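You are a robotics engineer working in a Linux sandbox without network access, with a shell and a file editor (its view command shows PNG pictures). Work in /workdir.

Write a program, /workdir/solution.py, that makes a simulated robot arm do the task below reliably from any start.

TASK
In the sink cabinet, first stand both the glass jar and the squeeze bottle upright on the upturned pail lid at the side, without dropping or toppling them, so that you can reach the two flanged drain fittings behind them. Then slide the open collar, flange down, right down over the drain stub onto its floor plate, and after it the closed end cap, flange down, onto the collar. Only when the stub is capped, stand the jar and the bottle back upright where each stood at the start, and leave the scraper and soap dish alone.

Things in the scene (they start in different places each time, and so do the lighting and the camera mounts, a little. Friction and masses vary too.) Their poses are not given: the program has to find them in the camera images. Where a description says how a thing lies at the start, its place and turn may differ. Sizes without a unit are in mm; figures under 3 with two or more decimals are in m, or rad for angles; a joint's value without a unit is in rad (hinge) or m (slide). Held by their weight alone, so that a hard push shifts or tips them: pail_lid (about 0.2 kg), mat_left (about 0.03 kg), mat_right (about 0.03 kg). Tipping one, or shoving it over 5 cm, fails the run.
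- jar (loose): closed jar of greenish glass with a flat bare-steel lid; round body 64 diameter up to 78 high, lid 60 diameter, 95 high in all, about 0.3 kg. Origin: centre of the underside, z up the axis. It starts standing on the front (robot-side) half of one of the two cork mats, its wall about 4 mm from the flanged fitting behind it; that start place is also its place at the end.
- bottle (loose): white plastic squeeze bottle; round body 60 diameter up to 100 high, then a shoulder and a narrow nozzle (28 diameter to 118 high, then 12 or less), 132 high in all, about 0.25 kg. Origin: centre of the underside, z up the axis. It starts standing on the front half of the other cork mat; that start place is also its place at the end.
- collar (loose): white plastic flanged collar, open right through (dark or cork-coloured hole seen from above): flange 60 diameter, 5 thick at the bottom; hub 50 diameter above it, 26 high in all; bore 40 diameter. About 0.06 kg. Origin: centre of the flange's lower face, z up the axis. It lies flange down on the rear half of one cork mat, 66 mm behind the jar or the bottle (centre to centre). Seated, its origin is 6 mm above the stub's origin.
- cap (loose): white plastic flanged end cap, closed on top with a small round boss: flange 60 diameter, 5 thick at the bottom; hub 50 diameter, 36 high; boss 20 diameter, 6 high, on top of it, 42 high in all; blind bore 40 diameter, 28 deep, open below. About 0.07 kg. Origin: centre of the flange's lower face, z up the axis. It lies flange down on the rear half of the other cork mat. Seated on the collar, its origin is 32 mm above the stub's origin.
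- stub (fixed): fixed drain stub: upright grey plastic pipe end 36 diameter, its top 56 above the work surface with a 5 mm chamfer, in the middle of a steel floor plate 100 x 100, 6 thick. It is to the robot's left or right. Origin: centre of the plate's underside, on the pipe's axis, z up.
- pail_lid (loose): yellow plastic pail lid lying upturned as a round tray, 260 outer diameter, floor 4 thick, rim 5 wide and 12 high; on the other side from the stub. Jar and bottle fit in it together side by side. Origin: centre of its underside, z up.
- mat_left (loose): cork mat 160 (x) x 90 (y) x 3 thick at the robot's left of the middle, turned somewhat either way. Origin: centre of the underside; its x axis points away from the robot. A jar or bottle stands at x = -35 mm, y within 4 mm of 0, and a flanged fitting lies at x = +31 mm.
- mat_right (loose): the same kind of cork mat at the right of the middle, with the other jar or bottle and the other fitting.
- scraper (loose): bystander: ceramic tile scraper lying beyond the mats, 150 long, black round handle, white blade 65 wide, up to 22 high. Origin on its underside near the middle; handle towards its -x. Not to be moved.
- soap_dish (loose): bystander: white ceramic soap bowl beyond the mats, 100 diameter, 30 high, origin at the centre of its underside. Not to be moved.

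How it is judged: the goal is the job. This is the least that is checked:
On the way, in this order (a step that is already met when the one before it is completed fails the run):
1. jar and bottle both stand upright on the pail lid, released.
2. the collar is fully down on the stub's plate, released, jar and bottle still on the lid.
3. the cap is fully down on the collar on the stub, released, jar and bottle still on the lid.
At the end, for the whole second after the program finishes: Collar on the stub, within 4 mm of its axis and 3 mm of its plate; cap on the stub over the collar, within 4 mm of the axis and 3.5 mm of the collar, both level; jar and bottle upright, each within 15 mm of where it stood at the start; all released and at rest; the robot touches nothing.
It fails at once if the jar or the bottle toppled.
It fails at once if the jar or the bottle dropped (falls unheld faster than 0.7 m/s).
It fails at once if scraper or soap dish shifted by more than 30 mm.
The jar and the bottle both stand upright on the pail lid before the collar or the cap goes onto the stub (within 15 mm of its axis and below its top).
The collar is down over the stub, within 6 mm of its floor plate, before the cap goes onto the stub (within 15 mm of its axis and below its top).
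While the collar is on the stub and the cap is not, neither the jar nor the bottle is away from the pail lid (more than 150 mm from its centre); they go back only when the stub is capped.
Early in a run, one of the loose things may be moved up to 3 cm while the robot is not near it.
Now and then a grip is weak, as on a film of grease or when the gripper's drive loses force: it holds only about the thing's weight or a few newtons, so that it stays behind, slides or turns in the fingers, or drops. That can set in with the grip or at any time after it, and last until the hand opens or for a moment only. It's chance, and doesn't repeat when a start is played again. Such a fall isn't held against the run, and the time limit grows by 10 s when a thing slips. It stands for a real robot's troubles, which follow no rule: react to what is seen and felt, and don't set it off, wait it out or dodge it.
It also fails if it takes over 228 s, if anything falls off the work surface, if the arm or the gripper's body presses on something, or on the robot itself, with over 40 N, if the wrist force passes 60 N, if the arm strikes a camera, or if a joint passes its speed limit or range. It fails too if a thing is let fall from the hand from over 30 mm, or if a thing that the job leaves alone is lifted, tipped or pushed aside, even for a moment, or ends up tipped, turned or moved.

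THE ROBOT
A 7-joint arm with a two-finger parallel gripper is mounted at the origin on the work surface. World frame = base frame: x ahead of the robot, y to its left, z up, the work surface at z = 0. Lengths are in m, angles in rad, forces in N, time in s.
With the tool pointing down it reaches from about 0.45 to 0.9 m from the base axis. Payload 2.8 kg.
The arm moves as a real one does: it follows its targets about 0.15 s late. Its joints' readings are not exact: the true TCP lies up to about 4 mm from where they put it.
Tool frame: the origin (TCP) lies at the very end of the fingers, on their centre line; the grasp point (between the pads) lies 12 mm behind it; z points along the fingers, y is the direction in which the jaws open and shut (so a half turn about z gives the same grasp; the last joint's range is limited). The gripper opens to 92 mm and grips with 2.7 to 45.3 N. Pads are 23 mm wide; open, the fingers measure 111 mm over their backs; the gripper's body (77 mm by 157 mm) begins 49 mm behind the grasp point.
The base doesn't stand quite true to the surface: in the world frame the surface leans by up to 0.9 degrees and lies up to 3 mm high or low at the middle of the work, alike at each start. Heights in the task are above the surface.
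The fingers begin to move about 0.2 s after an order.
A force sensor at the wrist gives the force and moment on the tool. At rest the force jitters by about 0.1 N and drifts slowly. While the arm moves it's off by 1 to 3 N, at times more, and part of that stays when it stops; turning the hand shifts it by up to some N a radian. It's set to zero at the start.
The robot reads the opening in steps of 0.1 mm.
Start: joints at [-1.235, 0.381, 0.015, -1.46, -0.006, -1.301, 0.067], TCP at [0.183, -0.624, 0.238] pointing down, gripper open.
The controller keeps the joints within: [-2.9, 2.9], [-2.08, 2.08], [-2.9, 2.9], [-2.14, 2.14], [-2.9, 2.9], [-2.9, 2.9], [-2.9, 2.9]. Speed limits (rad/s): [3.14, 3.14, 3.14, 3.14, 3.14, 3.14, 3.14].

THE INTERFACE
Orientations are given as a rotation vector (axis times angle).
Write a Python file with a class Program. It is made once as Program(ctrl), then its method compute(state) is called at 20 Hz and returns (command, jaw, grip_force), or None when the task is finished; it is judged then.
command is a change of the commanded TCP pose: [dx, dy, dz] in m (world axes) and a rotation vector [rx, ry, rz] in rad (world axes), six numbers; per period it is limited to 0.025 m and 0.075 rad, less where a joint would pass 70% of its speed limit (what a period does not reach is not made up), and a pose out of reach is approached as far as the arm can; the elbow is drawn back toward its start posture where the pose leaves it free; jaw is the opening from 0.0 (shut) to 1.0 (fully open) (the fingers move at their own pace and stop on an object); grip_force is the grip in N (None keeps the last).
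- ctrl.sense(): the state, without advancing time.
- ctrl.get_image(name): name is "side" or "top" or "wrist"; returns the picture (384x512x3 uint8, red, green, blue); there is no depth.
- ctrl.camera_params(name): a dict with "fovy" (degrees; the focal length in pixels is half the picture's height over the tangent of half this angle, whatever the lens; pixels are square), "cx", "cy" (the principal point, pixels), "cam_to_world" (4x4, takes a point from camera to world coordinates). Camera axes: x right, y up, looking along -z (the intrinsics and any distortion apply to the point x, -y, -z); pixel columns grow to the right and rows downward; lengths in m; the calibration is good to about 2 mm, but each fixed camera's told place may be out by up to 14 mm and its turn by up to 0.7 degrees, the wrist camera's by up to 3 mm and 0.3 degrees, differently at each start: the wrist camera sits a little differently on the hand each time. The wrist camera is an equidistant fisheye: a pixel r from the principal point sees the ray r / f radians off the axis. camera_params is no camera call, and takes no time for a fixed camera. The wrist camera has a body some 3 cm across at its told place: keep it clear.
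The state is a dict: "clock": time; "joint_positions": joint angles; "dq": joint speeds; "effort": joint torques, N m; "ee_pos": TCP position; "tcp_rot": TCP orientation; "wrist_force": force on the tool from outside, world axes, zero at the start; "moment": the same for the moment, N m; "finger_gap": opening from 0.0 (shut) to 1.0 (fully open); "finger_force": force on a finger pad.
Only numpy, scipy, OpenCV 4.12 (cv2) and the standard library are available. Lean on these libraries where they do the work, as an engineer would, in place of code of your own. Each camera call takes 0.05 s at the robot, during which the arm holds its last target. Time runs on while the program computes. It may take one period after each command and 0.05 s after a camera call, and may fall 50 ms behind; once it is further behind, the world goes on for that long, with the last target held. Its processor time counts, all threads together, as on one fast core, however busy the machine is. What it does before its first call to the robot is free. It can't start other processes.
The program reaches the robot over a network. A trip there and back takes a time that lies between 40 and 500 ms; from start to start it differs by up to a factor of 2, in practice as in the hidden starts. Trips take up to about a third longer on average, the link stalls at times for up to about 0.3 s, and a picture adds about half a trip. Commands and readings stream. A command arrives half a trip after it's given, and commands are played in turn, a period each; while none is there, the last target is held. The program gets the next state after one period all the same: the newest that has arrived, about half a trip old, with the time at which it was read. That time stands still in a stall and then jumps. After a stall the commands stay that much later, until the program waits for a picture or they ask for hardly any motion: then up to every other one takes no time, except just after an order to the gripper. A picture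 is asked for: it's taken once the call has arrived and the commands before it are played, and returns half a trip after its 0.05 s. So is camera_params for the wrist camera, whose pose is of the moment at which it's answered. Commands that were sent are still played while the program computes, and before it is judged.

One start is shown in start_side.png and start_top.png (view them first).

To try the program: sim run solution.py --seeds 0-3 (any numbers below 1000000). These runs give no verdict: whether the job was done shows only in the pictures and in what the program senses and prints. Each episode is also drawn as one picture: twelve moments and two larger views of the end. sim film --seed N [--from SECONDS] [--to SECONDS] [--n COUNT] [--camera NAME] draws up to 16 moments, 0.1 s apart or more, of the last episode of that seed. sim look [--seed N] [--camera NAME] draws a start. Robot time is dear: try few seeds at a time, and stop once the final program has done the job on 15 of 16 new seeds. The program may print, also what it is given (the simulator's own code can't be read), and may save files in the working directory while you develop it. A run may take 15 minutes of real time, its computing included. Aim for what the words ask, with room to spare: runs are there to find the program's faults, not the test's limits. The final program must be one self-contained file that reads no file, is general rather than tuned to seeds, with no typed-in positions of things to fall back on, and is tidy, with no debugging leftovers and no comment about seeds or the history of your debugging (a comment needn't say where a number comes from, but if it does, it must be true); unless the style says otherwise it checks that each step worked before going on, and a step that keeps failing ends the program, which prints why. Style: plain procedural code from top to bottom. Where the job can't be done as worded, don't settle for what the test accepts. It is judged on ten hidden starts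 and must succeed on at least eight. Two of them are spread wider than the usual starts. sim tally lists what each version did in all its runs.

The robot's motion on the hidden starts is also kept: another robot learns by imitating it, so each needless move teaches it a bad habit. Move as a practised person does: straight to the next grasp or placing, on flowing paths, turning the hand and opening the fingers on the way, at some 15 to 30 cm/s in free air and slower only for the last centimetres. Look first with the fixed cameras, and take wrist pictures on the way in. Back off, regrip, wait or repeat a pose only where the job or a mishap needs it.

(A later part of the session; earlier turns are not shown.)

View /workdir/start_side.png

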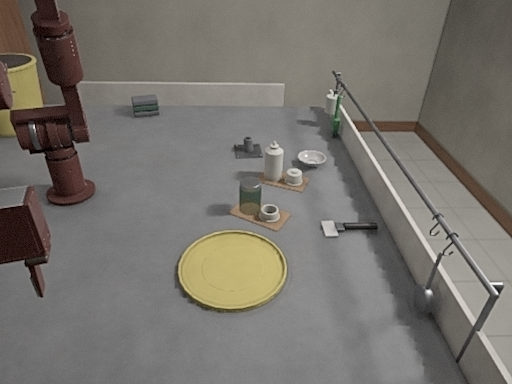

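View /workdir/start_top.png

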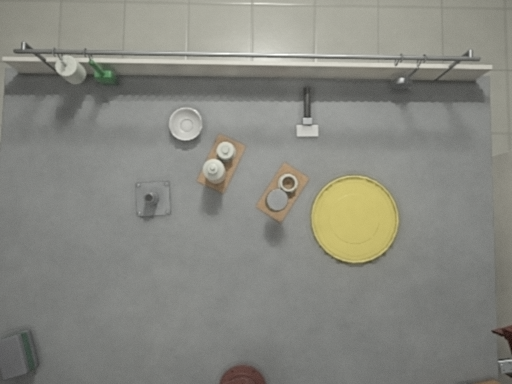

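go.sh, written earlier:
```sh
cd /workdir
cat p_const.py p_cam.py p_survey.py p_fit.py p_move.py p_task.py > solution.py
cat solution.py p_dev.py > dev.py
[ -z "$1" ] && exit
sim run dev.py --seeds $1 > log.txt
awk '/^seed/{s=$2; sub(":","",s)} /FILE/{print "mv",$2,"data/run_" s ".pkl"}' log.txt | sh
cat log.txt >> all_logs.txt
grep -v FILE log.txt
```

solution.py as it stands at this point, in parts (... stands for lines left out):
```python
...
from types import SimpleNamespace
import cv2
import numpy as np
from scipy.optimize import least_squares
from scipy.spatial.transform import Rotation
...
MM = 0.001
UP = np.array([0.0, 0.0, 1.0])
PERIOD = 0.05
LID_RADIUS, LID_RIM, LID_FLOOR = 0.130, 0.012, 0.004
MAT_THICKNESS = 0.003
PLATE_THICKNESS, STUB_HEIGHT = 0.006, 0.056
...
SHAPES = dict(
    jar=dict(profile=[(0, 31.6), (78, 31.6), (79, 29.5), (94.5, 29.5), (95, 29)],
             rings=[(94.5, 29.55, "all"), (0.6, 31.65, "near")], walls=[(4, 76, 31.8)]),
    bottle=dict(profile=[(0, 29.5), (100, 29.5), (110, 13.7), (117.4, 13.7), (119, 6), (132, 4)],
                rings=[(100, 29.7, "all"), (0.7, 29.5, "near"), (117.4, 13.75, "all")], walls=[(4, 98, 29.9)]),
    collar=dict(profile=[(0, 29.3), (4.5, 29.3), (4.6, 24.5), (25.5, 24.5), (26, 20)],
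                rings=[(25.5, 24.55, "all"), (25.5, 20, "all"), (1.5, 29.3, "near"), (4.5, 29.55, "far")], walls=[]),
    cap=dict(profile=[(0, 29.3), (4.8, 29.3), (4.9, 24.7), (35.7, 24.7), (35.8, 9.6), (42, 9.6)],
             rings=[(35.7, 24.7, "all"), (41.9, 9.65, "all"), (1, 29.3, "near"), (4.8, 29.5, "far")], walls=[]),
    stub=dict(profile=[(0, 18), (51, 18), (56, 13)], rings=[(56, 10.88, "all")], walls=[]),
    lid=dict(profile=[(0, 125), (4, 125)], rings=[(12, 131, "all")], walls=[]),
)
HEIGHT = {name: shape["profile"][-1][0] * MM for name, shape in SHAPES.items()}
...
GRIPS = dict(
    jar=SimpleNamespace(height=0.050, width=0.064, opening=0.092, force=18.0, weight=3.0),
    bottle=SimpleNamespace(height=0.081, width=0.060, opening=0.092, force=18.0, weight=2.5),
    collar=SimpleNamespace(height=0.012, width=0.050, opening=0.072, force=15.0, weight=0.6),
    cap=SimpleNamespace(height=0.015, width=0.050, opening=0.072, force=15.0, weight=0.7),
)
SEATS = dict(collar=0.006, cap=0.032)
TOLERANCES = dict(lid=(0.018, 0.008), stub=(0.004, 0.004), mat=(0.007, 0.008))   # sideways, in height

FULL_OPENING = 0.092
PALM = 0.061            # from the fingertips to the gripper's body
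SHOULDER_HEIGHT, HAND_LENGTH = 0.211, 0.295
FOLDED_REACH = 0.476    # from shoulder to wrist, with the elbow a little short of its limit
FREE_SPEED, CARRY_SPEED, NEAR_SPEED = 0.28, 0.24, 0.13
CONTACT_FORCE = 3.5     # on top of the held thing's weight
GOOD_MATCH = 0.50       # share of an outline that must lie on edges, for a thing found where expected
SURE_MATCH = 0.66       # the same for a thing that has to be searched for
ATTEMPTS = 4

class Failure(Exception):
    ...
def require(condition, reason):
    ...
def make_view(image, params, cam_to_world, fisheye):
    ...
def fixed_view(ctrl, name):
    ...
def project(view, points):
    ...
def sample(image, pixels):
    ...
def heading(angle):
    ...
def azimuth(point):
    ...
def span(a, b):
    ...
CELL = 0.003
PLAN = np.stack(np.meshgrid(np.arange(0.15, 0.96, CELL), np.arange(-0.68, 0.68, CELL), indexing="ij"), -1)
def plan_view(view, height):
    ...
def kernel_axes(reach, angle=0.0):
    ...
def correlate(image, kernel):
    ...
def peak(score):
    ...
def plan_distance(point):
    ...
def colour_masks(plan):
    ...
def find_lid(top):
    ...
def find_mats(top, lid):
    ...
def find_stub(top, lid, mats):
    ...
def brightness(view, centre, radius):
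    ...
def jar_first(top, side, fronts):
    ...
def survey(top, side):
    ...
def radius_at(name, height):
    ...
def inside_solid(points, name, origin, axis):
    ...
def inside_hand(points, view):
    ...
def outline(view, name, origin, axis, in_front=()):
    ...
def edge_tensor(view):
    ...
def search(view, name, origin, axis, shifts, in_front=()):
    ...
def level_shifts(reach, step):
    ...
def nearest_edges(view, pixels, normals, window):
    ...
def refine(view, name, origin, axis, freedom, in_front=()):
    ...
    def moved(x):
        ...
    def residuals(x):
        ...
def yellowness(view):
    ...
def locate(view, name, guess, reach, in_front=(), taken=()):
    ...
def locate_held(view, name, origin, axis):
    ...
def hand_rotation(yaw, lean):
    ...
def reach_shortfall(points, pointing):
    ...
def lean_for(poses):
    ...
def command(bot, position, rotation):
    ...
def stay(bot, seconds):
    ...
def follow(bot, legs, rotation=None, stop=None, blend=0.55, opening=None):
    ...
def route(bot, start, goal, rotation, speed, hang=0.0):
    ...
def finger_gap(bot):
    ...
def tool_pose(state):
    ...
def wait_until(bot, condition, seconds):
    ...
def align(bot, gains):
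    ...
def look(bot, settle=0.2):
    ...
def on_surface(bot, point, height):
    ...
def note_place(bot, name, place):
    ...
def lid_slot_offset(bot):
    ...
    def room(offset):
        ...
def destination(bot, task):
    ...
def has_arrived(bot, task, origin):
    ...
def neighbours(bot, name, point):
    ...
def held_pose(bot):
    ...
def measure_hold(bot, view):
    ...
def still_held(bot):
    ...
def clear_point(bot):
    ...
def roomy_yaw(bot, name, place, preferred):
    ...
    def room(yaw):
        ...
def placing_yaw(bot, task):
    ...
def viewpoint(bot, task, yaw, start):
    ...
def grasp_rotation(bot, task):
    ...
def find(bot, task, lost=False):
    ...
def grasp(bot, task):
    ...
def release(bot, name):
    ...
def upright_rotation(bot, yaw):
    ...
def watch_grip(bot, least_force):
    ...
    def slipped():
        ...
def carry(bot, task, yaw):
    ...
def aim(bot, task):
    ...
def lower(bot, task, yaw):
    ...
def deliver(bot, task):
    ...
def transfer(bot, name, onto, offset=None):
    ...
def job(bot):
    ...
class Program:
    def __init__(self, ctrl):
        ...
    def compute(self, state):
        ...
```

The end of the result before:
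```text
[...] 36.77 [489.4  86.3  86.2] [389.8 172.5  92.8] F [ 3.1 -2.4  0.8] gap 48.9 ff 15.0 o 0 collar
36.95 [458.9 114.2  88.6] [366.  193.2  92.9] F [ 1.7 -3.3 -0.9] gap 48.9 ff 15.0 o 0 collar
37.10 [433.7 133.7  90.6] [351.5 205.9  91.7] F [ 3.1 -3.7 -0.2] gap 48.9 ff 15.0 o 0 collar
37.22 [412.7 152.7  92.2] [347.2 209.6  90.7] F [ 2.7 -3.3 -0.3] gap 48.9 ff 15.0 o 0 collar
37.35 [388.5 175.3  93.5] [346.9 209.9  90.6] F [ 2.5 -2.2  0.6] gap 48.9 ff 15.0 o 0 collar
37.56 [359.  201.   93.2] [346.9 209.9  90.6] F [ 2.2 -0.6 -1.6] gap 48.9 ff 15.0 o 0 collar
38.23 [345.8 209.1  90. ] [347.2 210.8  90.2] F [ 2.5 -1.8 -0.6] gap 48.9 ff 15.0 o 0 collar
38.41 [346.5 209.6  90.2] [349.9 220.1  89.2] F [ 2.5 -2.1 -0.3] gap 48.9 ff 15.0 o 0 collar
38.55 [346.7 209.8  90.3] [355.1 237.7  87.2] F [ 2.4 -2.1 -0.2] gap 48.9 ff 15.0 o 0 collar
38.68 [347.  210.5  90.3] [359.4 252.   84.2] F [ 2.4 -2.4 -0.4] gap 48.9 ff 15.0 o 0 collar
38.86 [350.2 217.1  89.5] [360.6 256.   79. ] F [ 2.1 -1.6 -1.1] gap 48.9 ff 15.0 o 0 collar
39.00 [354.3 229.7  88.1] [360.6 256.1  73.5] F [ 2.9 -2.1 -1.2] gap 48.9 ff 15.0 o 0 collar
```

```bash
cd /workdir; sed -i 's/FOLDED_REACH = 0.476/FOLDED_REACH = 0.479/' p_const.py; sh go.sh; wc solution.py; sed -n 1,330p solution.py
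```

```bash
cd /workdir; sed -n '330,$p' solution.py
```

```text
  873  5153 40903 solution.py
"""Clear the jar and the bottle onto the pail lid, fit collar and cap on the drain stub, put both back.

The fixed cameras give rough places. On the way in to each grasp and each placing a wrist picture
gives exact ones, of the held thing too. Placings end on the wrist force, and the finger gap is
watched while carrying. The steps are generators that yield one robot command per period.
"""
from types import SimpleNamespace

import cv2
import numpy as np
from scipy.optimize import least_squares
from scipy.spatial.transform import Rotation

cv2.setNumThreads(1)

MM = 0.001
UP = np.array([0.0, 0.0, 1.0])
PERIOD = 0.05

LID_RADIUS, LID_RIM, LID_FLOOR = 0.130, 0.012, 0.004
MAT_THICKNESS = 0.003
PLATE_THICKNESS, STUB_HEIGHT = 0.006, 0.056

# Round things, in mm. profile: (height, radius) of the solid. rings: (height, radius, side that shows an
# edge) and walls: (from height, to height, radius) as they appear in pictures, with facets and bevels.
SHAPES = dict(
    jar=dict(profile=[(0, 31.6), (78, 31.6), (79, 29.5), (94.5, 29.5), (95, 29)],
             rings=[(94.5, 29.55, "all"), (0.6, 31.65, "near")], walls=[(4, 76, 31.8)]),
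    bottle=dict(profile=[(0, 29.5), (100, 29.5), (110, 13.7), (117.4, 13.7), (119, 6), (132, 4)],
                rings=[(100, 29.7, "all"), (0.7, 29.5, "near"), (117.4, 13.75, "all")], walls=[(4, 98, 29.9)]),
    collar=dict(profile=[(0, 29.3), (4.5, 29.3), (4.6, 24.5), (25.5, 24.5), (26, 20)],
                rings=[(25.5, 24.55, "all"), (25.5, 20, "all"), (1.5, 29.3, "near"), (4.5, 29.55, "far")], walls=[]),
    cap=dict(profile=[(0, 29.3), (4.8, 29.3), (4.9, 24.7), (35.7, 24.7), (35.8, 9.6), (42, 9.6)],
             rings=[(35.7, 24.7, "all"), (41.9, 9.65, "all"), (1, 29.3, "near"), (4.8, 29.5, "far")], walls=[]),
    stub=dict(profile=[(0, 18), (51, 18), (56, 13)], rings=[(56, 10.88, "all")], walls=[]),
    lid=dict(profile=[(0, 125), (4, 125)], rings=[(12, 131, "all")], walls=[]),
)
HEIGHT = {name: shape["profile"][-1][0] * MM for name, shape in SHAPES.items()}

# Fingertip height above the thing's underside, its width there, opening on the way in, grip force.
GRIPS = dict(
    jar=SimpleNamespace(height=0.050, width=0.064, opening=0.092, force=18.0, weight=3.0),
    bottle=SimpleNamespace(height=0.081, width=0.060, opening=0.092, force=18.0, weight=2.5),
    collar=SimpleNamespace(height=0.012, width=0.050, opening=0.072, force=15.0, weight=0.6),
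    cap=SimpleNamespace(height=0.015, width=0.050, opening=0.072, force=15.0, weight=0.7),
)
SEATS = dict(collar=0.006, cap=0.032)
TOLERANCES = dict(lid=(0.018, 0.008), stub=(0.004, 0.004), mat=(0.007, 0.008))   # sideways, in height

FULL_OPENING = 0.092
PALM = 0.061            # from the fingertips to the gripper's body
SHOULDER_HEIGHT, HAND_LENGTH = 0.211, 0.295
FOLDED_REACH = 0.479    # from shoulder to wrist, with the elbow a little short of its limit
FREE_SPEED, CARRY_SPEED, NEAR_SPEED = 0.28, 0.24, 0.13
CONTACT_FORCE = 3.5     # on top of the held thing's weight
GOOD_MATCH = 0.50       # share of an outline that must lie on edges, for a thing found where expected
SURE_MATCH = 0.66       # the same for a thing that has to be searched for
ATTEMPTS = 4


class Failure(Exception):
    """The job cannot go on."""


def require(condition, reason):
    if not condition:
        raise Failure(reason)


# ---------------------------------------------------------------- pictures

def make_view(image, params, cam_to_world, fisheye):
    """A picture together with all that is needed to project into it."""
    return dict(image=image.astype(np.float32), pose=np.asarray(cam_to_world), fisheye=fisheye,
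                focal=image.shape[0] / 2 / np.tan(np.radians(params["fovy"]) / 2),
                centre=np.array([params["cx"], params["cy"]]))


def fixed_view(ctrl, name):
    params = ctrl.camera_params(name)
    return make_view(ctrl.get_image(name), params, params["cam_to_world"], False)


def project(view, points):
    """World points (..., 3) to pixels (..., 2)."""
    local = (points - view["pose"][:3, 3]) @ view["pose"][:3, :3] * [1, -1, -1]
    if view["fisheye"]:
        off_axis = np.maximum(np.hypot(local[..., 0], local[..., 1]), 1e-9)
        scale = np.arctan2(off_axis, local[..., 2]) / off_axis
    else:
        scale = 1 / local[..., 2]
    return view["centre"] + view["focal"] * scale[..., None] * local[..., :2]


def sample(image, pixels):
    """Bilinear samples of an image at pixels (rows, columns, 2)."""
    return cv2.remap(image, pixels.astype(np.float32), None, cv2.INTER_LINEAR,
                     borderMode=cv2.BORDER_REPLICATE)


def heading(angle):
    return np.array([np.cos(angle), np.sin(angle), 0.0])


def azimuth(point):
    return np.arctan2(point[1], point[0])


def span(a, b):
    """Horizontal distance."""
    return float(np.hypot(a[0] - b[0], a[1] - b[1]))


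# ---------------------------------------------------------------- survey with the fixed cameras

CELL = 0.003
PLAN = np.stack(np.meshgrid(np.arange(0.15, 0.96, CELL), np.arange(-0.68, 0.68, CELL), indexing="ij"), -1)


def plan_view(view, height):
    """The picture redrawn on the horizontal plane at this height, over the PLAN grid."""
    return sample(view["image"], project(view, np.dstack([PLAN, np.full(PLAN.shape[:2], height)])))


def kernel_axes(reach, angle=0.0):
    """Coordinates of a square filter kernel's cells along turned axes."""
    steps = np.arange(-round(reach / CELL), round(reach / CELL) + 1) * CELL
    x, y = np.meshgrid(steps, steps, indexing="ij")
    return x * np.cos(angle) + y * np.sin(angle), y * np.cos(angle) - x * np.sin(angle)


def correlate(image, kernel):
    return cv2.filter2D(image.astype(np.float32), -1, kernel.astype(np.float32), borderType=cv2.BORDER_CONSTANT)


def peak(score):
    cell = np.unravel_index(np.argmax(score), score.shape)
    return cell, np.append(PLAN[cell], 0.0)


def plan_distance(point):
    return np.hypot(PLAN[..., 0] - point[0], PLAN[..., 1] - point[1])


def colour_masks(plan):
    """Yellow and cork-coloured cells, judged against the grey of the work surface."""
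    red, green, blue = np.moveaxis(plan / np.median(plan.reshape(-1, 3), axis=0), -1, 0)
    warm = red - blue > 0.2 * red
    yellowish = green - blue > 0.58 * (red - blue)
    return warm & yellowish, warm & ~yellowish


def find_lid(top):
    yellow, _ = colour_masks(plan_view(top, LID_RIM))
    radius = np.hypot(*kernel_axes(0.15))
    disc = radius < LID_RADIUS
    score = correlate(yellow, (disc - 1.0 * (~disc & (radius < 0.15))) / disc.sum())
    cell, centre = peak(score)
    require(score[cell] > 0.6, "the pail lid is not in view")
    return centre


def find_mats(top, lid):
    """Centre and turn of both mats: the rectangles that hold the most cork."""
    _, cork = colour_masks(plan_view(top, MAT_THICKNESS))
    cork &= plan_distance(lid) > LID_RADIUS + 0.004
    angles = np.radians(np.arange(-60, 61, 4))
    scores = []
    for angle in angles:
        x, y = np.abs(kernel_axes(0.11, angle))
        outside = np.maximum(x - 0.080, y - 0.045)
        kernel = np.clip(-outside / CELL, -1, 1) * (outside < 0.012)
        scores.append(correlate(cork, kernel) / (outside < 0).sum())
    turn, score = angles[np.argmax(scores, axis=0)], np.max(scores, axis=0)
    score[(plan_distance([0, 0]) < 0.35) | (np.abs(PLAN[..., 1]) > 0.45)] = 0
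    mats = []
    for _ in range(2):
        cell, centre = peak(score)
        require(score[cell] > 0.15, "a cork mat is not in view")
        mats.append((centre, turn[cell]))
        score[plan_distance(centre) < 0.09] = 0
    return mats


def find_stub(top, lid, mats):
    """A square outline with the dark mouth of a pipe over its middle, across from the lid."""
    grey = np.log(plan_view(top, PLATE_THICKNESS).mean(axis=2) + 10)
    slope_x, slope_y = np.gradient(grey)
    square = np.zeros_like(grey)
    for angle in np.radians(np.arange(0, 90, 5)):
        sides = []
        for turn in (angle, angle + np.pi / 2):
            edge = np.minimum(np.abs(slope_x * np.cos(turn) + slope_y * np.sin(turn)), 0.06)
            x, y = kernel_axes(0.075, turn)
            kernel = np.exp(-((x - 0.05) / CELL) ** 2) * (np.abs(y) < 0.045)
            sides += [correlate(edge, side / kernel.sum()) for side in (kernel, kernel[::-1, ::-1])]
        square = np.maximum(square, np.prod(np.maximum(sides, 0), axis=0) ** 0.25)
    mouth = np.log(plan_view(top, STUB_HEIGHT).mean(axis=2) + 10)
    (xx, xy), (_, yy) = (np.gradient(slope) for slope in np.gradient(cv2.GaussianBlur(mouth, (0, 0), 2)))
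    spot = (xx + yy) / 2 - np.hypot((xx - yy) / 2, xy)
    score = square * np.clip(cv2.dilate(spot, np.ones((3, 3))) / 0.02, 0, 1)
    black, white = (cv2.blur(mask.astype(np.float32), (35, 35))
                    for mask in (grey < np.median(grey) - 0.45, grey > np.median(grey) + 0.3))
    score *= np.clip(1.7 - 17 * np.minimum(black, white), 0.2, 1)     # black beside white is the scraper
    score[(PLAN[..., 1] * lid[1] > 0) | (plan_distance([0, 0]) < 0.38) | (PLAN[..., 0] > 0.82)] = 0
    for centre, _ in mats:
        score[plan_distance(centre) < 0.09] = 0
    cell, centre = peak(score)
    require(score[cell] > 0.008, "the drain stub is not in view")
    return centre


def brightness(view, centre, radius):
    """Median grey value over a horizontal disc."""
    x, y = np.meshgrid(*[np.linspace(-0.7, 0.7, 7) * radius] * 2)
    return np.median(sample(view["image"], project(view, centre + np.dstack([x, y, 0 * x]))).mean(axis=2))


def jar_first(top, side, fronts):
    """Positive if the jar stands at the first place: dark glass and grey lid against the white bottle."""
    x, z = np.meshgrid(np.arange(-45, 46, 3) * MM, np.arange(10, 101, 3) * MM)
    upright = x[..., None] * side["pose"][:3, 0] + z[..., None] * UP
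    first, second = (sample(side["image"], project(side, foot + upright)).mean(axis=2) for foot in fronts)
    contrast = cv2.blur(second - first, (15, 15))[7:-7, 7:-7]     # at every shift the camera's error allows
    first, second = (brightness(top, foot + HEIGHT["jar"] * UP, 0.025) for foot in fronts)
    return contrast.max() + contrast.min() + second - first


def survey(top, side):
    """Rough places of everything that the job handles."""
    lid = find_lid(top)
    mats = find_mats(top, lid)
    places = dict(lid=lid, stub=find_stub(top, lid, mats))
    fronts = [centre - 0.035 * heading(turn) + MAT_THICKNESS * UP for centre, turn in mats]
    rears = [centre + 0.031 * heading(turn) + MAT_THICKNESS * UP for centre, turn in mats]
    places["jar"], places["bottle"] = fronts if jar_first(top, side, fronts) > 0 else fronts[::-1]
    places["collar"], places["cap"] = sorted(rears, key=lambda p: brightness(top, p + 0.026 * UP, 0.015))
    return places

# ---------------------------------------------------------------- poses from wrist pictures

def radius_at(name, height):
    heights, radii = np.array(SHAPES[name]["profile"]).T * MM
    return np.interp(height, heights, radii, left=0, right=0)


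def inside_solid(points, name, origin, axis):
    along = (points - origin) @ axis
    across = np.sqrt(np.maximum(((points - origin) ** 2).sum(-1) - along ** 2, 0))
    return across < radius_at(name, along) - 0.0005


def inside_hand(points, view):
    x, y, z = np.moveaxis((points - view["tcp"]) @ view["tool"], -1, 0)
    fingers = (np.abs(x) < 0.016) & (z < 0.004) & (np.abs(np.abs(y) - view["gap"] / 2 - 0.005) < 0.009)
    return fingers | ((x < 0.008) & (z < -0.058))


def outline(view, name, origin, axis, in_front=()):
    """Visible edge points of a round thing, relative to its origin, and their normals in the picture."""
    eye = view["pose"][:3, 3]
    to_eye = eye - origin - ((eye - origin) @ axis) * axis
    eye_offset = max(np.linalg.norm(to_eye), 1e-6)
    ahead = to_eye / eye_offset
    aside = np.cross(axis, ahead)
    points, tangents = [], []
    for height, radius, part in SHAPES[name]["rings"]:
        angles = np.linspace(0, 2 * np.pi, int(np.clip(2 * radius, 32, 120)), endpoint=False)
        near = eye_offset * np.cos(angles) > radius * MM
        angles = angles[{"all": near | ~near, "near": near, "far": ~near}[part]]
        points.append(MM * (height * axis + radius * (np.outer(np.cos(angles), ahead) + np.outer(np.sin(angles), aside))))
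        tangents.append(np.outer(np.cos(angles), aside) - np.outer(np.sin(angles), ahead))
    for low, high, radius in SHAPES[name]["walls"]:
        if eye_offset > 1.2 * radius * MM:
            cosine = radius * MM / eye_offset
            heights = np.arange(low, high, 6)
            for sine in np.sqrt(1 - cosine ** 2) * np.array([-1, 1]):
                points.append(MM * (np.outer(heights, axis) + radius * (cosine * ahead + sine * aside)))
                tangents.append(np.tile(axis, (len(heights), 1)))
    points, tangents = np.vstack(points), np.vstack(tangents)

    sight = origin + points + np.linspace(0.01, 0.85, 50)[:, None, None] * (eye - origin - points)
    blocked = inside_hand(sight, view)
    for solid in [(name, origin, axis), *in_front]:
        blocked |= inside_solid(sight, *solid)
    pixels = project(view, origin + points)
    visible = ~blocked.any(axis=0) & (pixels > 5).all(axis=1) & (pixels < np.array(view["image"].shape[1::-1]) - 6).all(axis=1)
    along = project(view, origin + points + MM * tangents) - pixels
    normals = along[:, ::-1] * [1, -1] / np.maximum(np.linalg.norm(along, axis=1, keepdims=True), 1e-9)
    return points[visible], normals[visible]


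def edge_tensor(view):
    """Per pixel, the products of the colour slopes: xx, xy, yy."""
    if "tensor" not in view:
        smooth = cv2.GaussianBlur(view["image"], (0, 0), 1.0)
        dx, dy = (cv2.Sobel(smooth, -1, *order, scale=1 / 8) for order in ((1, 0), (0, 1)))
        mean = np.full((1, 3), 1 / 3)
        products = [cv2.transform(product, mean) for product in (dx * dx, dx * dy, dy * dy)]
        strength = products[0] + products[2] + 9.0
        view["tensor"] = cv2.GaussianBlur(cv2.merge([product / strength for product in products]), (0, 0), 1.0)
    return view["tensor"]


def search(view, name, origin, axis, shifts, in_front=()):
    """The origin, among the shifted ones, at which the outline lies best on the picture's edges."""
    points, normals = outline(view, name, origin, axis, in_front)
    if len(points) < 12:
        return origin
    thin = slice(None, None, 1 + len(points) // 90)
    points, (nx, ny) = points[thin], normals[thin].T
    tensor = sample(edge_tensor(view), project(view, (origin + shifts)[:, None] + points))
    weights = np.stack([nx * nx - 0.5 * ny * ny, 3 * nx * ny, ny * ny - 0.5 * nx * nx], -1)
    return origin + shifts[np.argmax(np.einsum("spc,pc->s", tensor, weights))]


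def level_shifts(reach, step):
    x, y = np.meshgrid(*[np.arange(-reach, reach + step / 2, step)] * 2)
    return np.column_stack([x.ravel(), y.ravel(), 0 * x.ravel()])[np.hypot(x, y).ravel() <= reach]


def nearest_edges(view, pixels, normals, window):
    """Offsets along the normals to the nearest clear edges, and how clear these are (0 to 1)."""
    offsets = np.arange(-window - 1.5, window + 1.75, 0.5)
    along = normals[:, None, ::-1] * [1, -1]
    line = pixels[:, None] + offsets[:, None] * normals[:, None]
    colours = sum(sample(view["image"], line + shift * along) for shift in (-1, 0, 1)) / 3
    slope = np.sqrt(((colours[:, 2:] - colours[:, :-2]) ** 2).mean(axis=2))
    left, middle, right, offsets = slope[:, :-2], slope[:, 1:-1], slope[:, 2:], offsets[2:-2]
    merit = np.sqrt(middle) * (middle >= left) * (middle > right) * np.exp(-(offsets / window) ** 2)
```

```text
    merit = np.sqrt(middle) * (middle >= left) * (middle > right) * np.exp(-(offsets / window) ** 2)
    best = np.arange(len(pixels)), np.argmax(merit, axis=1)
    fraction = (right[best] - left[best]) / np.maximum(2 * (2 * middle[best] - left[best] - right[best]), 1e-6)
    return offsets[best[1]] + 0.5 * np.clip(fraction, -1, 1), np.clip(middle[best] / 12, 0, 1) * (merit[best] > 0)


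def refine(view, name, origin, axis, freedom, in_front=()):
    """Fit the outline to the edges nearby.

    freedom holds, as rows, the expected errors of the pose (shift, turn about the origin).
    Returns origin, axis and the share of the outline that lies on an edge.
    """
    def moved(x):
        return origin + (x @ freedom)[:3], Rotation.from_rotvec((x @ freedom)[3:])

    def residuals(x):
        centre, turn = moved(x)
        misses = ((project(view, centre + turn.apply(points)) - edges) * normals).sum(axis=1)
        return np.concatenate([clarity * misses, 0.8 * x])

    x = np.zeros(len(freedom))
    for window in (4.0, 2.5, 2.0):
        centre, turn = moved(x)
        points, normals = outline(view, name, centre, turn.apply(axis), in_front)
        if len(points) < 12:
            return centre, axis, 0.0
        pixels = project(view, centre + points)
        offsets, clarity = nearest_edges(view, pixels, normals, window)
        edges, points = pixels + offsets[:, None] * normals, turn.inv().apply(points)
        x = least_squares(residuals, x, loss="soft_l1", f_scale=0.4, ftol=1e-3, xtol=1e-3).x
    centre, turn = moved(x)
    on_edge = (np.abs(residuals(x)[:len(points)]) < 0.9 * clarity) & (clarity > 0.25)
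    return centre, turn.apply(axis), on_edge.mean()


def yellowness(view):
    """The same view, showing only how yellow it is, so that the pail lid has one clean edge."""
    red, green, blue = cv2.split(view["image"])
    image = cv2.merge([400 * np.clip((np.minimum(red, green) - blue) / (green + 10), 0.10, 0.27)] * 3)
    return {**{key: value for key, value in view.items() if key != "tensor"}, "image": image}


def locate(view, name, guess, reach, in_front=(), taken=()):
    """An upright thing within reach of the guess, away from the taken places: its origin and how well it fits."""
    if name == "lid":
        view = yellowness(view)
    shifts = level_shifts(reach, 0.0025)
    for place in taken:
        shifts = shifts[np.hypot(*(guess + shifts - place)[:, :2].T) > 0.03]
    origin = search(view, name, guess, UP, shifts, in_front)
    sight = view["pose"][:3, 3] - origin - HEIGHT[name] * UP
    depths = np.outer(np.arange(-6, 7, 3) * MM, sight / sight[2])
    origin = search(view, name, origin, UP, (depths[:, None] + level_shifts(0.0065, 0.0013)).reshape(-1, 3), in_front)
    origin, _, match = refine(view, name, origin, UP, np.diag([0.01, 0.01, 0.003, 0, 0, 0])[:3], in_front)
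    return origin, match


def locate_held(view, name, origin, axis):
    """The thing between the fingers: origin, axis and how well it fits.

    It is taken to lie as expected unless the picture clearly shows that it has slid or turned in the pads.
    """
    ahead, across, _ = view["tool"].T
    nearby = MM * np.array([x * ahead + y * across + z * UP
                            for x in range(-3, 4) for y in range(-4, 5) for z in (-2, 0, 2)])
    slides = MM * np.array([x * ahead + y * across - z * UP for x in np.arange(-9, 10, 1.5) for y in (-1.5, 0, 1.5)
                            for z in np.arange(-18, (HEIGHT[name] - GRIPS[name].height) / MM, 2)])
    shifts = np.column_stack([0.002 * np.eye(3), np.zeros((3, 3))])
    freedom = np.vstack([2 * shifts, np.concatenate([np.zeros(3), 0.1 * across])])
    best = refine(view, name, search(view, name, origin, axis, nearby), axis, shifts)
    needed = max(best[2] + 0.15, 0.65)
    pads = view["tcp"] - 0.008 * view["tool"][:, 2]
    for angle in (0, -0.1, 0.1, -0.2, 0.2, -0.32, 0.32):
        if best[2] > (0.70 if angle else 0.85):
            break
        turn = Rotation.from_rotvec(angle * across)
        start = search(view, name, pads + turn.apply(origin - pads), turn.apply(axis), slides)
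        candidate = refine(view, name, start, turn.apply(axis), freedom)
        if candidate[2] > max(needed, best[2]):
            best = candidate
    return best


# ---------------------------------------------------------------- motion

def hand_rotation(yaw, lean):
    """Hand pointing down, camera towards yaw, wrist leaning that way too."""
    return Rotation.from_euler("ZYX", [yaw, lean, np.pi])


def reach_shortfall(points, pointing):
    """By how much the wrist is too near the shoulder, with the fingertips at these points."""
    return FOLDED_REACH - np.linalg.norm(points - HAND_LENGTH * pointing - SHOULDER_HEIGHT * UP, axis=-1)


def lean_for(poses):
    """The least lean of the hand that brings all these (fingertip place, yaw) within reach."""
    for lean in np.arange(0, 0.22, 0.01):
        if all(reach_shortfall(point, hand_rotation(yaw, lean).apply(UP)) <= 0 for point, yaw in poses):
            break
    return lean


def command(bot, position, rotation):
    change = np.concatenate([position - bot.position, (rotation * bot.rotation.inv()).as_rotvec()])
    bot.position, bot.rotation = position, rotation
    return change, bot.opening / FULL_OPENING, bot.grip


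def stay(bot, seconds):
    for _ in range(round(seconds / PERIOD)):
        yield command(bot, bot.position, bot.rotation)


def follow(bot, legs, rotation=None, stop=None, blend=0.55, opening=None):
    """Move through (point, speed) legs with rounded corners, turning the hand on the level stretch.

    The fingers go to the given opening half way. Brakes and returns True as soon as stop() says so.
    """
    points = np.array([bot.position] + [point for point, _ in legs])
    steps = np.diff(points, axis=0)
    first, turn = bot.rotation, np.zeros(3) if rotation is None else (rotation * bot.rotation.inv()).as_rotvec()
    level = np.hypot(steps[:, 0], steps[:, 1]) + 1e-5
    share = level / level.sum()
    durations = np.maximum(np.linalg.norm(steps, axis=1) / [speed for _, speed in legs],
                           share * np.linalg.norm(turn) / 1.1) + 1e-6
    times = np.concatenate([[0], np.cumsum(durations)])
    knots = np.column_stack([points, np.concatenate([[0], np.cumsum(share)])])
    window = np.hanning(round(blend / PERIOD) + 2)[1:-1]
    ticks = np.arange(2 - len(window), np.ceil(times[-1] / PERIOD) + len(window)) * PERIOD
    path = np.column_stack([np.convolve(np.interp(ticks, times, column), window / window.sum(), "valid")
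                            for column in knots.T])
    velocity = np.zeros(3)
    for *position, progress in path:
        if stop is not None and stop():
            while np.linalg.norm(velocity) > 0.002:
                velocity *= 0.55
                yield command(bot, bot.position + velocity, bot.rotation)
            return True
        if opening is not None and progress > 0.5:
            bot.opening = opening
        velocity = position - bot.position
        yield command(bot, np.array(position), Rotation.from_rotvec(progress * turn) * first)
    return False


def route(bot, start, goal, rotation, speed, hang=0.0):
    """Legs from start to goal that keep the hand, and what hangs under it, clear of everything."""
    fractions = np.linspace(0, 1, 41)
    line = start + fractions[:, None] * (goal - start)
    for name, place in bot.places.items():
        if name in (bot.held, "lid"):
            continue
        distance = np.hypot(*(line - place)[:, :2].T)
        top = place[2] + HEIGHT[name]
        for reach, clear in ((0.085 if hang else 0.100, top + hang + 0.025), (0.125, top - PALM + 0.020)):
            line[:, 2] = np.where(distance < reach, np.maximum(line[:, 2], clear), line[:, 2])
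    line[0], line[-1] = start, goal

    # Stretch a taut line over the heights needed.
    hull = [0]
    while hull[-1] < len(line) - 1:
        rest = np.arange(hull[-1] + 1, len(line))
        hull.append(rest[np.argmax((line[rest, 2] - line[hull[-1], 2]) / (rest - hull[-1]) + 1e-9 * rest)])
    line[:, 2] = np.interp(fractions, fractions[hull], line[hull, 2])

    # Bow outward where the straight line passes too near the base.
    pointing = np.outer(1 - fractions, bot.rotation.apply(UP)) + np.outer(fractions, rotation.apply(UP))
    shortfall = reach_shortfall(line, pointing)
    bow = 4 * fractions * (1 - fractions)
    outward = line[20] * [1, 1, 0] / span(line[20], (0, 0))
    line += np.outer(bow * max(0.0, np.max(shortfall[4:-4] / bow[4:-4])), outward)
    return [(point, min(speed, NEAR_SPEED + 4 * span(point, goal))) for point in line]


def finger_gap(bot):
    return bot.state["finger_gap"] * FULL_OPENING


def tool_pose(state):
    pose = np.eye(4)
    pose[:3, :3], pose[:3, 3] = Rotation.from_rotvec(state["tcp_rot"]).as_matrix(), state["ee_pos"]
    return pose


def wait_until(bot, condition, seconds):
    """Hold still until the condition is met; False if the time runs out first."""
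    deadline = bot.state["clock"] + seconds
    while not condition():
        if bot.state["clock"] > deadline:
            return False
        yield from stay(bot, PERIOD)
    return True


def align(bot, gains):
    """Draw the assumed commanded pose towards the readings, the arm being still. Sends nothing."""
    tool = tool_pose(bot.state)
    miss = tool[:3, 3] - bot.position
    twist = (Rotation.from_matrix(tool[:3, :3]) * bot.rotation.inv()).as_rotvec()
    bot.position = bot.position + (miss if np.linalg.norm(miss) > 0.008 else gains * miss)
    bot.rotation = Rotation.from_rotvec(0.6 * twist) * bot.rotation


def look(bot, settle=0.2):
    """A wrist picture, with the hand's pose as the joints tell it."""
    yield from stay(bot, settle)
    image = bot.ctrl.get_image("wrist")
    bot.state = bot.ctrl.sense()
    tool = tool_pose(bot.state)
    view = make_view(image, bot.wrist_params, tool @ bot.mount, True)
    view.update(tcp=tool[:3, 3], tool=tool[:3, :3], gap=finger_gap(bot))
    return view


# ---------------------------------------------------------------- what is known of the scene

def on_surface(bot, point, height):
    """The point at this height over the work surface, taken as a plane through the places measured."""
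    rows = [[1 / 0.004, 0, 0, 0], [0, 1 / 0.010, 0, 0], [0, 0, 1 / 0.010, 0]]
    rows += [np.array([1, x - 0.55, y, z]) / 0.0015 for x, y, z in bot.feet]
    rows = np.array(rows)
    plane = np.linalg.lstsq(rows[:, :3], rows[:, 3], rcond=None)[0]
    return np.array([point[0], point[1], plane @ [1, point[0] - 0.55, point[1]] + height])


def note_place(bot, name, place):
    """Keep a measured place. The first one of each thing also corrects the rough places of those not yet seen."""
    if name in GRIPS and name in bot.first_seen:
        bot.places[name] = place
        return
    support = bot.rough[name][2]
    bot.feet.append(place - support * UP)
    bot.places[name] = (place + on_surface(bot, place, support)) / 2
    bot.first_seen.setdefault(name, bot.places[name])
    shift = np.median([seen - bot.rough[known] for known, seen in bot.first_seen.items()], axis=0)
    for other, rough in bot.rough.items():
        if other not in bot.first_seen:
            bot.places[other] = on_surface(bot, rough + shift, rough[2])


def lid_slot_offset(bot):
    """Offset from the lid's centre of two opposite slots, in reach and away from the fittings."""
    lid = bot.places["lid"]
    across = heading(azimuth(bot.places["jar"] + bot.places["bottle"] - 2 * lid) + np.pi / 2)

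    def room(offset):
        slots = [lid + offset, lid - offset]
        apart = min(span(slot, bot.places[name]) for slot in slots for name in SEATS)
        return min(apart, 0.18) + min(0.46, *(span(slot, (0, 0)) for slot in slots)) + 0.3 * abs(offset @ across)

    return max((0.058 * heading(angle) for angle in np.radians(np.arange(0, 180, 10))), key=room)


def destination(bot, task):
    """Where the thing's origin is to go."""
    if task.onto == "mat":
        return bot.first_seen[task.name]
    return bot.places[task.onto] + task.offset


def has_arrived(bot, task, origin):
    miss = origin - destination(bot, task)
    sideways, upward = TOLERANCES[task.onto]
    return np.hypot(miss[0], miss[1]) < sideways and abs(miss[2]) < upward


def neighbours(bot, name, point):
    """The other standing things close to this point, each as (name, origin, axis)."""
    return [(other, place, UP) for other, place in bot.places.items()
            if other not in (name, "lid") and span(place, point) < 0.16]


def held_pose(bot):
    """Origin and axis of the held thing by the joints' readings."""
    tool = tool_pose(bot.state)
    return tool[:3, 3] + tool[:3, :3] @ bot.hold[0], tool[:3, :3] @ bot.hold[1]


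def measure_hold(bot, view):
    """Update the held thing's pose in the hand from a picture; False if it can't be made out."""
    origin, axis, match = locate_held(view, bot.held, *held_pose(bot))
    if match >= GOOD_MATCH:
        bot.hold = view["tool"].T @ (origin - view["tcp"]), view["tool"].T @ axis
    return match >= GOOD_MATCH


def still_held(bot):
    return abs(finger_gap(bot) - GRIPS[bot.held].width) < 0.006


# ---------------------------------------------------------------- steps

def clear_point(bot):
    """The point straight above the empty hand from which it can travel off."""
    tops = [bot.places[name][2] + HEIGHT[name] + 0.025 for name in GRIPS if span(bot.places[name], bot.position) < 0.06]
    return np.append(bot.position[:2], max([bot.position[2], *tops]))


def roomy_yaw(bot, name, place, preferred):
    """The yaw nearest to the preferred one that leaves the open hand room round the thing at this place."""
    grip = GRIPS[name]
    parts = (0.0, grip.opening / 2 + 0.005, 0.014), (PALM, 0.045, 0.050)    # height over the tips, offset, radius

    def room(yaw):
        clearances = [0.008]
        for other, origin, _ in neighbours(bot, name, place):
            for level, offset, size in parts:
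                radius = radius_at(other, max(0.0, place[2] + grip.height + level - 0.010 - origin[2]))
                if radius > 0 and span(origin, place) > 0.02:
                    clearances += [span(place + side * offset * heading(yaw + np.pi / 2), origin) - size - radius
                                   for side in (-1, 1)]
        return min(clearances) - 0.002 * abs(yaw - preferred)

    return max(preferred + np.radians(np.arange(-60, 61, 5)), key=room)


def placing_yaw(bot, task):
    """Facing away from the base; at the stub turned towards the way of travel, so that the camera leads."""
    goal = destination(bot, task)
    yaw = azimuth(goal)
    if task.onto == "stub":
        yaw += 0.6 * np.sign(goal[1])
    return roomy_yaw(bot, task.name, goal, yaw)


def viewpoint(bot, task, yaw, start):
    """Where the held thing's origin is when the picture before placing is taken."""
    if task.onto == "stub":
        return bot.places["stub"] + (STUB_HEIGHT + 0.022) * UP - 0.052 * heading(yaw)
    goal = destination(bot, task)
    return goal + 0.045 * UP - min(0.020, span(goal, start)) * heading(azimuth(goal - start))


def grasp_rotation(bot, task):
    """The hand's rotation for the grasp, leaning as much as any part of the transfer needs."""
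    source, goal, rise = bot.places[task.name], destination(bot, task), GRIPS[task.name].height * UP
    yaw, last_yaw = roomy_yaw(bot, task.name, source, azimuth(source)), placing_yaw(bot, task)
    if task.onto == "lid" and "lid" not in bot.first_seen:
        goal = goal - 0.02 * heading(azimuth(goal))     # it may have been pushed nearer since the survey
    poses = (source, yaw), (goal, last_yaw), (viewpoint(bot, task, last_yaw, source), last_yaw)
    return hand_rotation(yaw, lean_for([(point + rise, turn) for point, turn in poses]))


def find(bot, task, lost=False):
    """Fly to just above the thing and measure its place; search from higher up if it isn't seen."""
    name = task.name
    near = (0.060, 0.090, SURE_MATCH) if lost else (0.045, 0.050, GOOD_MATCH)
    for height, reach, needed in (near, (0.120, 0.130, SURE_MATCH)):
        guess, start, rotation = bot.places[name], clear_point(bot), grasp_rotation(bot, task)
        hover = guess + (HEIGHT[name] + height) * UP
        hover -= min(0.015, span(hover, start)) * heading(azimuth(hover - start))
        yield from follow(bot, route(bot, start, hover, rotation, FREE_SPEED), rotation, opening=GRIPS[name].opening)
        view = yield from look(bot)
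        align(bot, np.array([0.0, 0.0, 0.8]))
        others = neighbours(bot, name, guess)
        taken = [place for _, place, _ in others if not (task.onto == "stub" and span(place, guess) < 0.005)]
        place, match = locate(view, name, guess, reach, others, taken)
        if match >= needed:
            note_place(bot, name, place)
            return
    raise Failure(f"the {name} is not standing upright anywhere near its last known place")


def grasp(bot, task):
    """Come down round the thing and close the fingers; False if they don't hold it."""
    name, grip = task.name, GRIPS[task.name]
    place = bot.places[name]
    legs = [(place + (HEIGHT[name] + 0.015) * UP, NEAR_SPEED), (place + grip.height * UP, NEAR_SPEED)]
    resting = bot.state["wrist_force"][2]
    if (yield from follow(bot, legs, grasp_rotation(bot, task), lambda: bot.state["wrist_force"][2] > resting + 10, 0.45)):
        return False
    bot.opening, bot.grip = 0.0, grip.force
    yield from wait_until(bot, lambda: bot.state["finger_force"] > 0.6 * grip.force, 1.6)
    if bot.state["finger_force"] < 0.6 * grip.force or abs(finger_gap(bot) - grip.width) > 0.004:
        return False
    align(bot, 0.7)
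    tool = tool_pose(bot.state)
    origin = tool[:3, :3].T @ (place - tool[:3, 3])
    origin[1] = bot.hold[0][1]      # the jaws centre everything alike
    bot.held, bot.hold = name, (origin, tool[:3, :3].T @ UP)
    return True


def release(bot, name):
    grip = GRIPS[name]
    bot.opening, bot.held = grip.opening, None
    opened = yield from wait_until(bot, lambda: finger_gap(bot) > grip.width + 0.006, 3.0)
    require(opened, "the fingers don't open")


def upright_rotation(bot, yaw):
    """Hand rotation at this yaw that holds the thing upright."""
    axis = bot.hold[1]
    return hand_rotation(yaw, -np.arctan2(axis[0], -axis[2]))


def watch_grip(bot, least_force):
    """A test for the fingers moving or going slack; until then it notes where the held thing is."""
    gap = finger_gap(bot)

    def slipped():
        if abs(finger_gap(bot) - gap) > 0.0025 or bot.state["finger_force"] < least_force:
            return True
        bot.places[bot.held] = held_pose(bot)[0]
        return False

    return slipped


def carry(bot, task, yaw):
    """Lift the thing and take it to the viewpoint short of its destination; False if it slips."""
    rotation = upright_rotation(bot, yaw)
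    hang = -rotation.apply(bot.hold[0])[2]
    hover = viewpoint(bot, task, yaw, bot.position) + hang * UP
    lifted = on_surface(bot, bot.position, 0.063)[2] + hang
    start = np.append(bot.position[:2], max(bot.position[2], lifted, hover[2] * (span(bot.position, hover) < 0.08)))
    legs = route(bot, start, hover, rotation, CARRY_SPEED, hang)
    legs[0] = start, NEAR_SPEED
    return not (yield from follow(bot, legs, rotation, watch_grip(bot, 0.4 * bot.state["finger_force"])))


def aim(bot, task):
    """Measure the held thing and what it goes onto in one picture; False if the one is gone or the other unseen."""
    view = yield from look(bot, 0.25)
    align(bot, np.array([0.0, 0.0, 0.5]))
    if not still_held(bot):
        return False
    measure_hold(bot, view)
    if task.onto == "mat":
        return True
    place, match = locate(view, task.onto, bot.places[task.onto], 0.045, [(task.name, *held_pose(bot))])
    if match >= GOOD_MATCH:
        note_place(bot, task.onto, place)
    return match >= GOOD_MATCH


def lower(bot, task, yaw):
    """Bring the thing down until it is felt to rest; False unless that is at its destination."""
    rotation = upright_rotation(bot, yaw)
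    goal = destination(bot, task) - rotation.apply(bot.hold[0])
    if task.onto == "stub":
        mouth = goal + (STUB_HEIGHT - SEATS[task.name]) * UP
        legs = [(mouth + 0.015 * UP, NEAR_SPEED), (mouth + 0.003 * UP, 0.04), (mouth - 0.008 * UP, 0.025),
                (goal + 0.004 * UP, 0.06)]
    else:
        legs = [(goal + 0.025 * UP, NEAR_SPEED), (goal + 0.005 * UP, 0.09)]
    legs += [(goal - 0.001 * UP, 0.014), (goal - 0.009 * UP, 0.005)]
    limit = bot.state["wrist_force"][2] + GRIPS[task.name].weight + CONTACT_FORCE
    slipped = watch_grip(bot, 0.0)
    touched = yield from follow(bot, legs, rotation, lambda: slipped() or bot.state["wrist_force"][2] > limit, 0.4)
    if touched:
        yield from follow(bot, [(np.append(bot.position[:2], bot.state["ee_pos"][2]), FREE_SPEED)], blend=PERIOD)
        if not slipped() and has_arrived(bot, task, held_pose(bot)[0]):
            return True

    # A slippery grip slides on down the resting thing without a clear force, so let a picture decide.
    view = yield from look(bot)
    overrun = max(0.0, goal[2] - view["tcp"][2])
    bot.hold = bot.hold[0] + view["tool"].T @ (overrun * UP), bot.hold[1]
    return still_held(bot) and measure_hold(bot, view) and has_arrived(bot, task, held_pose(bot)[0])


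def deliver(bot, task):
    """Put the held thing at its destination and let go; False if it is lost on the way."""
    yaw = placing_yaw(bot, task)
    for _ in range(ATTEMPTS):
        if not (yield from carry(bot, task, yaw)):
            view = yield from look(bot, 0.1)
            if still_held(bot) and measure_hold(bot, view):
                bot.places[task.name] = origin = held_pose(bot)[0]
                if origin[2] < on_surface(bot, origin, 0.008)[2]:
                    return False
        elif (yield from aim(bot, task)) and (yield from lower(bot, task, yaw)):
            bot.places[task.name] = held_pose(bot)[0]
            bot.feet.append(bot.places[task.name] - dict(lid=LID_FLOOR, mat=MAT_THICKNESS, stub=SEATS.get(task.name))[task.onto] * UP)
            yield from release(bot, task.name)
            return True
        if not still_held(bot):
            return False
        print(f"The {task.name} is not in place yet; lining it up again.")
    raise Failure(f"the {task.name} won't go onto the {task.onto}")


def transfer(bot, name, onto, offset=None):
    """Move a thing onto the lid, the stub or its mat, picking it up again if it is lost."""
    task = SimpleNamespace(name=name, onto=onto, offset=offset)
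    yield from find(bot, task)
    for _ in range(ATTEMPTS):
        if (yield from grasp(bot, task)) and (yield from deliver(bot, task)):
            return
        print(f"Lost the grip on the {name}; looking for it.")
        # A dropped thing flies on: it lands between where it was last felt and where the hand stopped.
        bot.places[name] = on_surface(bot, 0.6 * bot.places[name] + 0.4 * bot.position, MAT_THICKNESS)
        if onto == "stub" and span(bot.places[name], bot.places["stub"]) < 0.012:
            bot.places[name] = destination(bot, task)
        yield from release(bot, name)
        yield from find(bot, task, lost=True)
        if has_arrived(bot, task, bot.places[name]):
            return
    raise Failure(f"the {name} can't be held")


def job(bot):
    ctrl = bot.ctrl
    bot.wrist_params = ctrl.camera_params("wrist")
    bot.rough = survey(fixed_view(ctrl, "top"), fixed_view(ctrl, "side"))
    bot.places = dict(bot.rough)
    tool = tool_pose(ctrl.sense())
    bot.mount = np.linalg.inv(tool) @ bot.wrist_params["cam_to_world"]
    bot.position, bot.rotation = tool[:3, 3], Rotation.from_matrix(tool[:3, :3])

    # The one nearer to the lid goes first and comes back last, so neither passes over the other.
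    lid = bot.places["lid"]
    first, second = sorted(("jar", "bottle"), key=lambda name: span(bot.places[name], lid))
    offset = lid_slot_offset(bot)
    offset *= np.sign(offset @ (lid - bot.places[second])) or 1
    yield from transfer(bot, first, "lid", LID_FLOOR * UP + offset)
    yield from transfer(bot, second, "lid", LID_FLOOR * UP - offset)
    yield from transfer(bot, "collar", "stub", SEATS["collar"] * UP)
    yield from transfer(bot, "cap", "stub", SEATS["cap"] * UP)
    yield from transfer(bot, second, "mat")
    yield from transfer(bot, first, "mat")

    yield from follow(bot, [(clear_point(bot) + 0.020 * UP, CARRY_SPEED)])
    view = yield from look(bot)
    place, match = locate(view, first, bot.places[first], 0.020)
    require(match >= GOOD_MATCH and span(place, bot.first_seen[first]) < 0.012, f"the {first} is not back in its place")
    print("Done: the stub is capped, the jar and the bottle are back.")


class Program:
    def __init__(self, ctrl):
        self.bot = SimpleNamespace(ctrl=ctrl, state=None, opening=FULL_OPENING, grip=None, held=None,
                                   hold=(np.zeros(3), -UP), feet=[], first_seen={})
        self.steps = job(self.bot)

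    def compute(self, state):
        self.bot.state = state
        try:
            return next(self.steps, None)
        except Failure as failure:
            print(f"Stopped: {failure}.")
            return None
```

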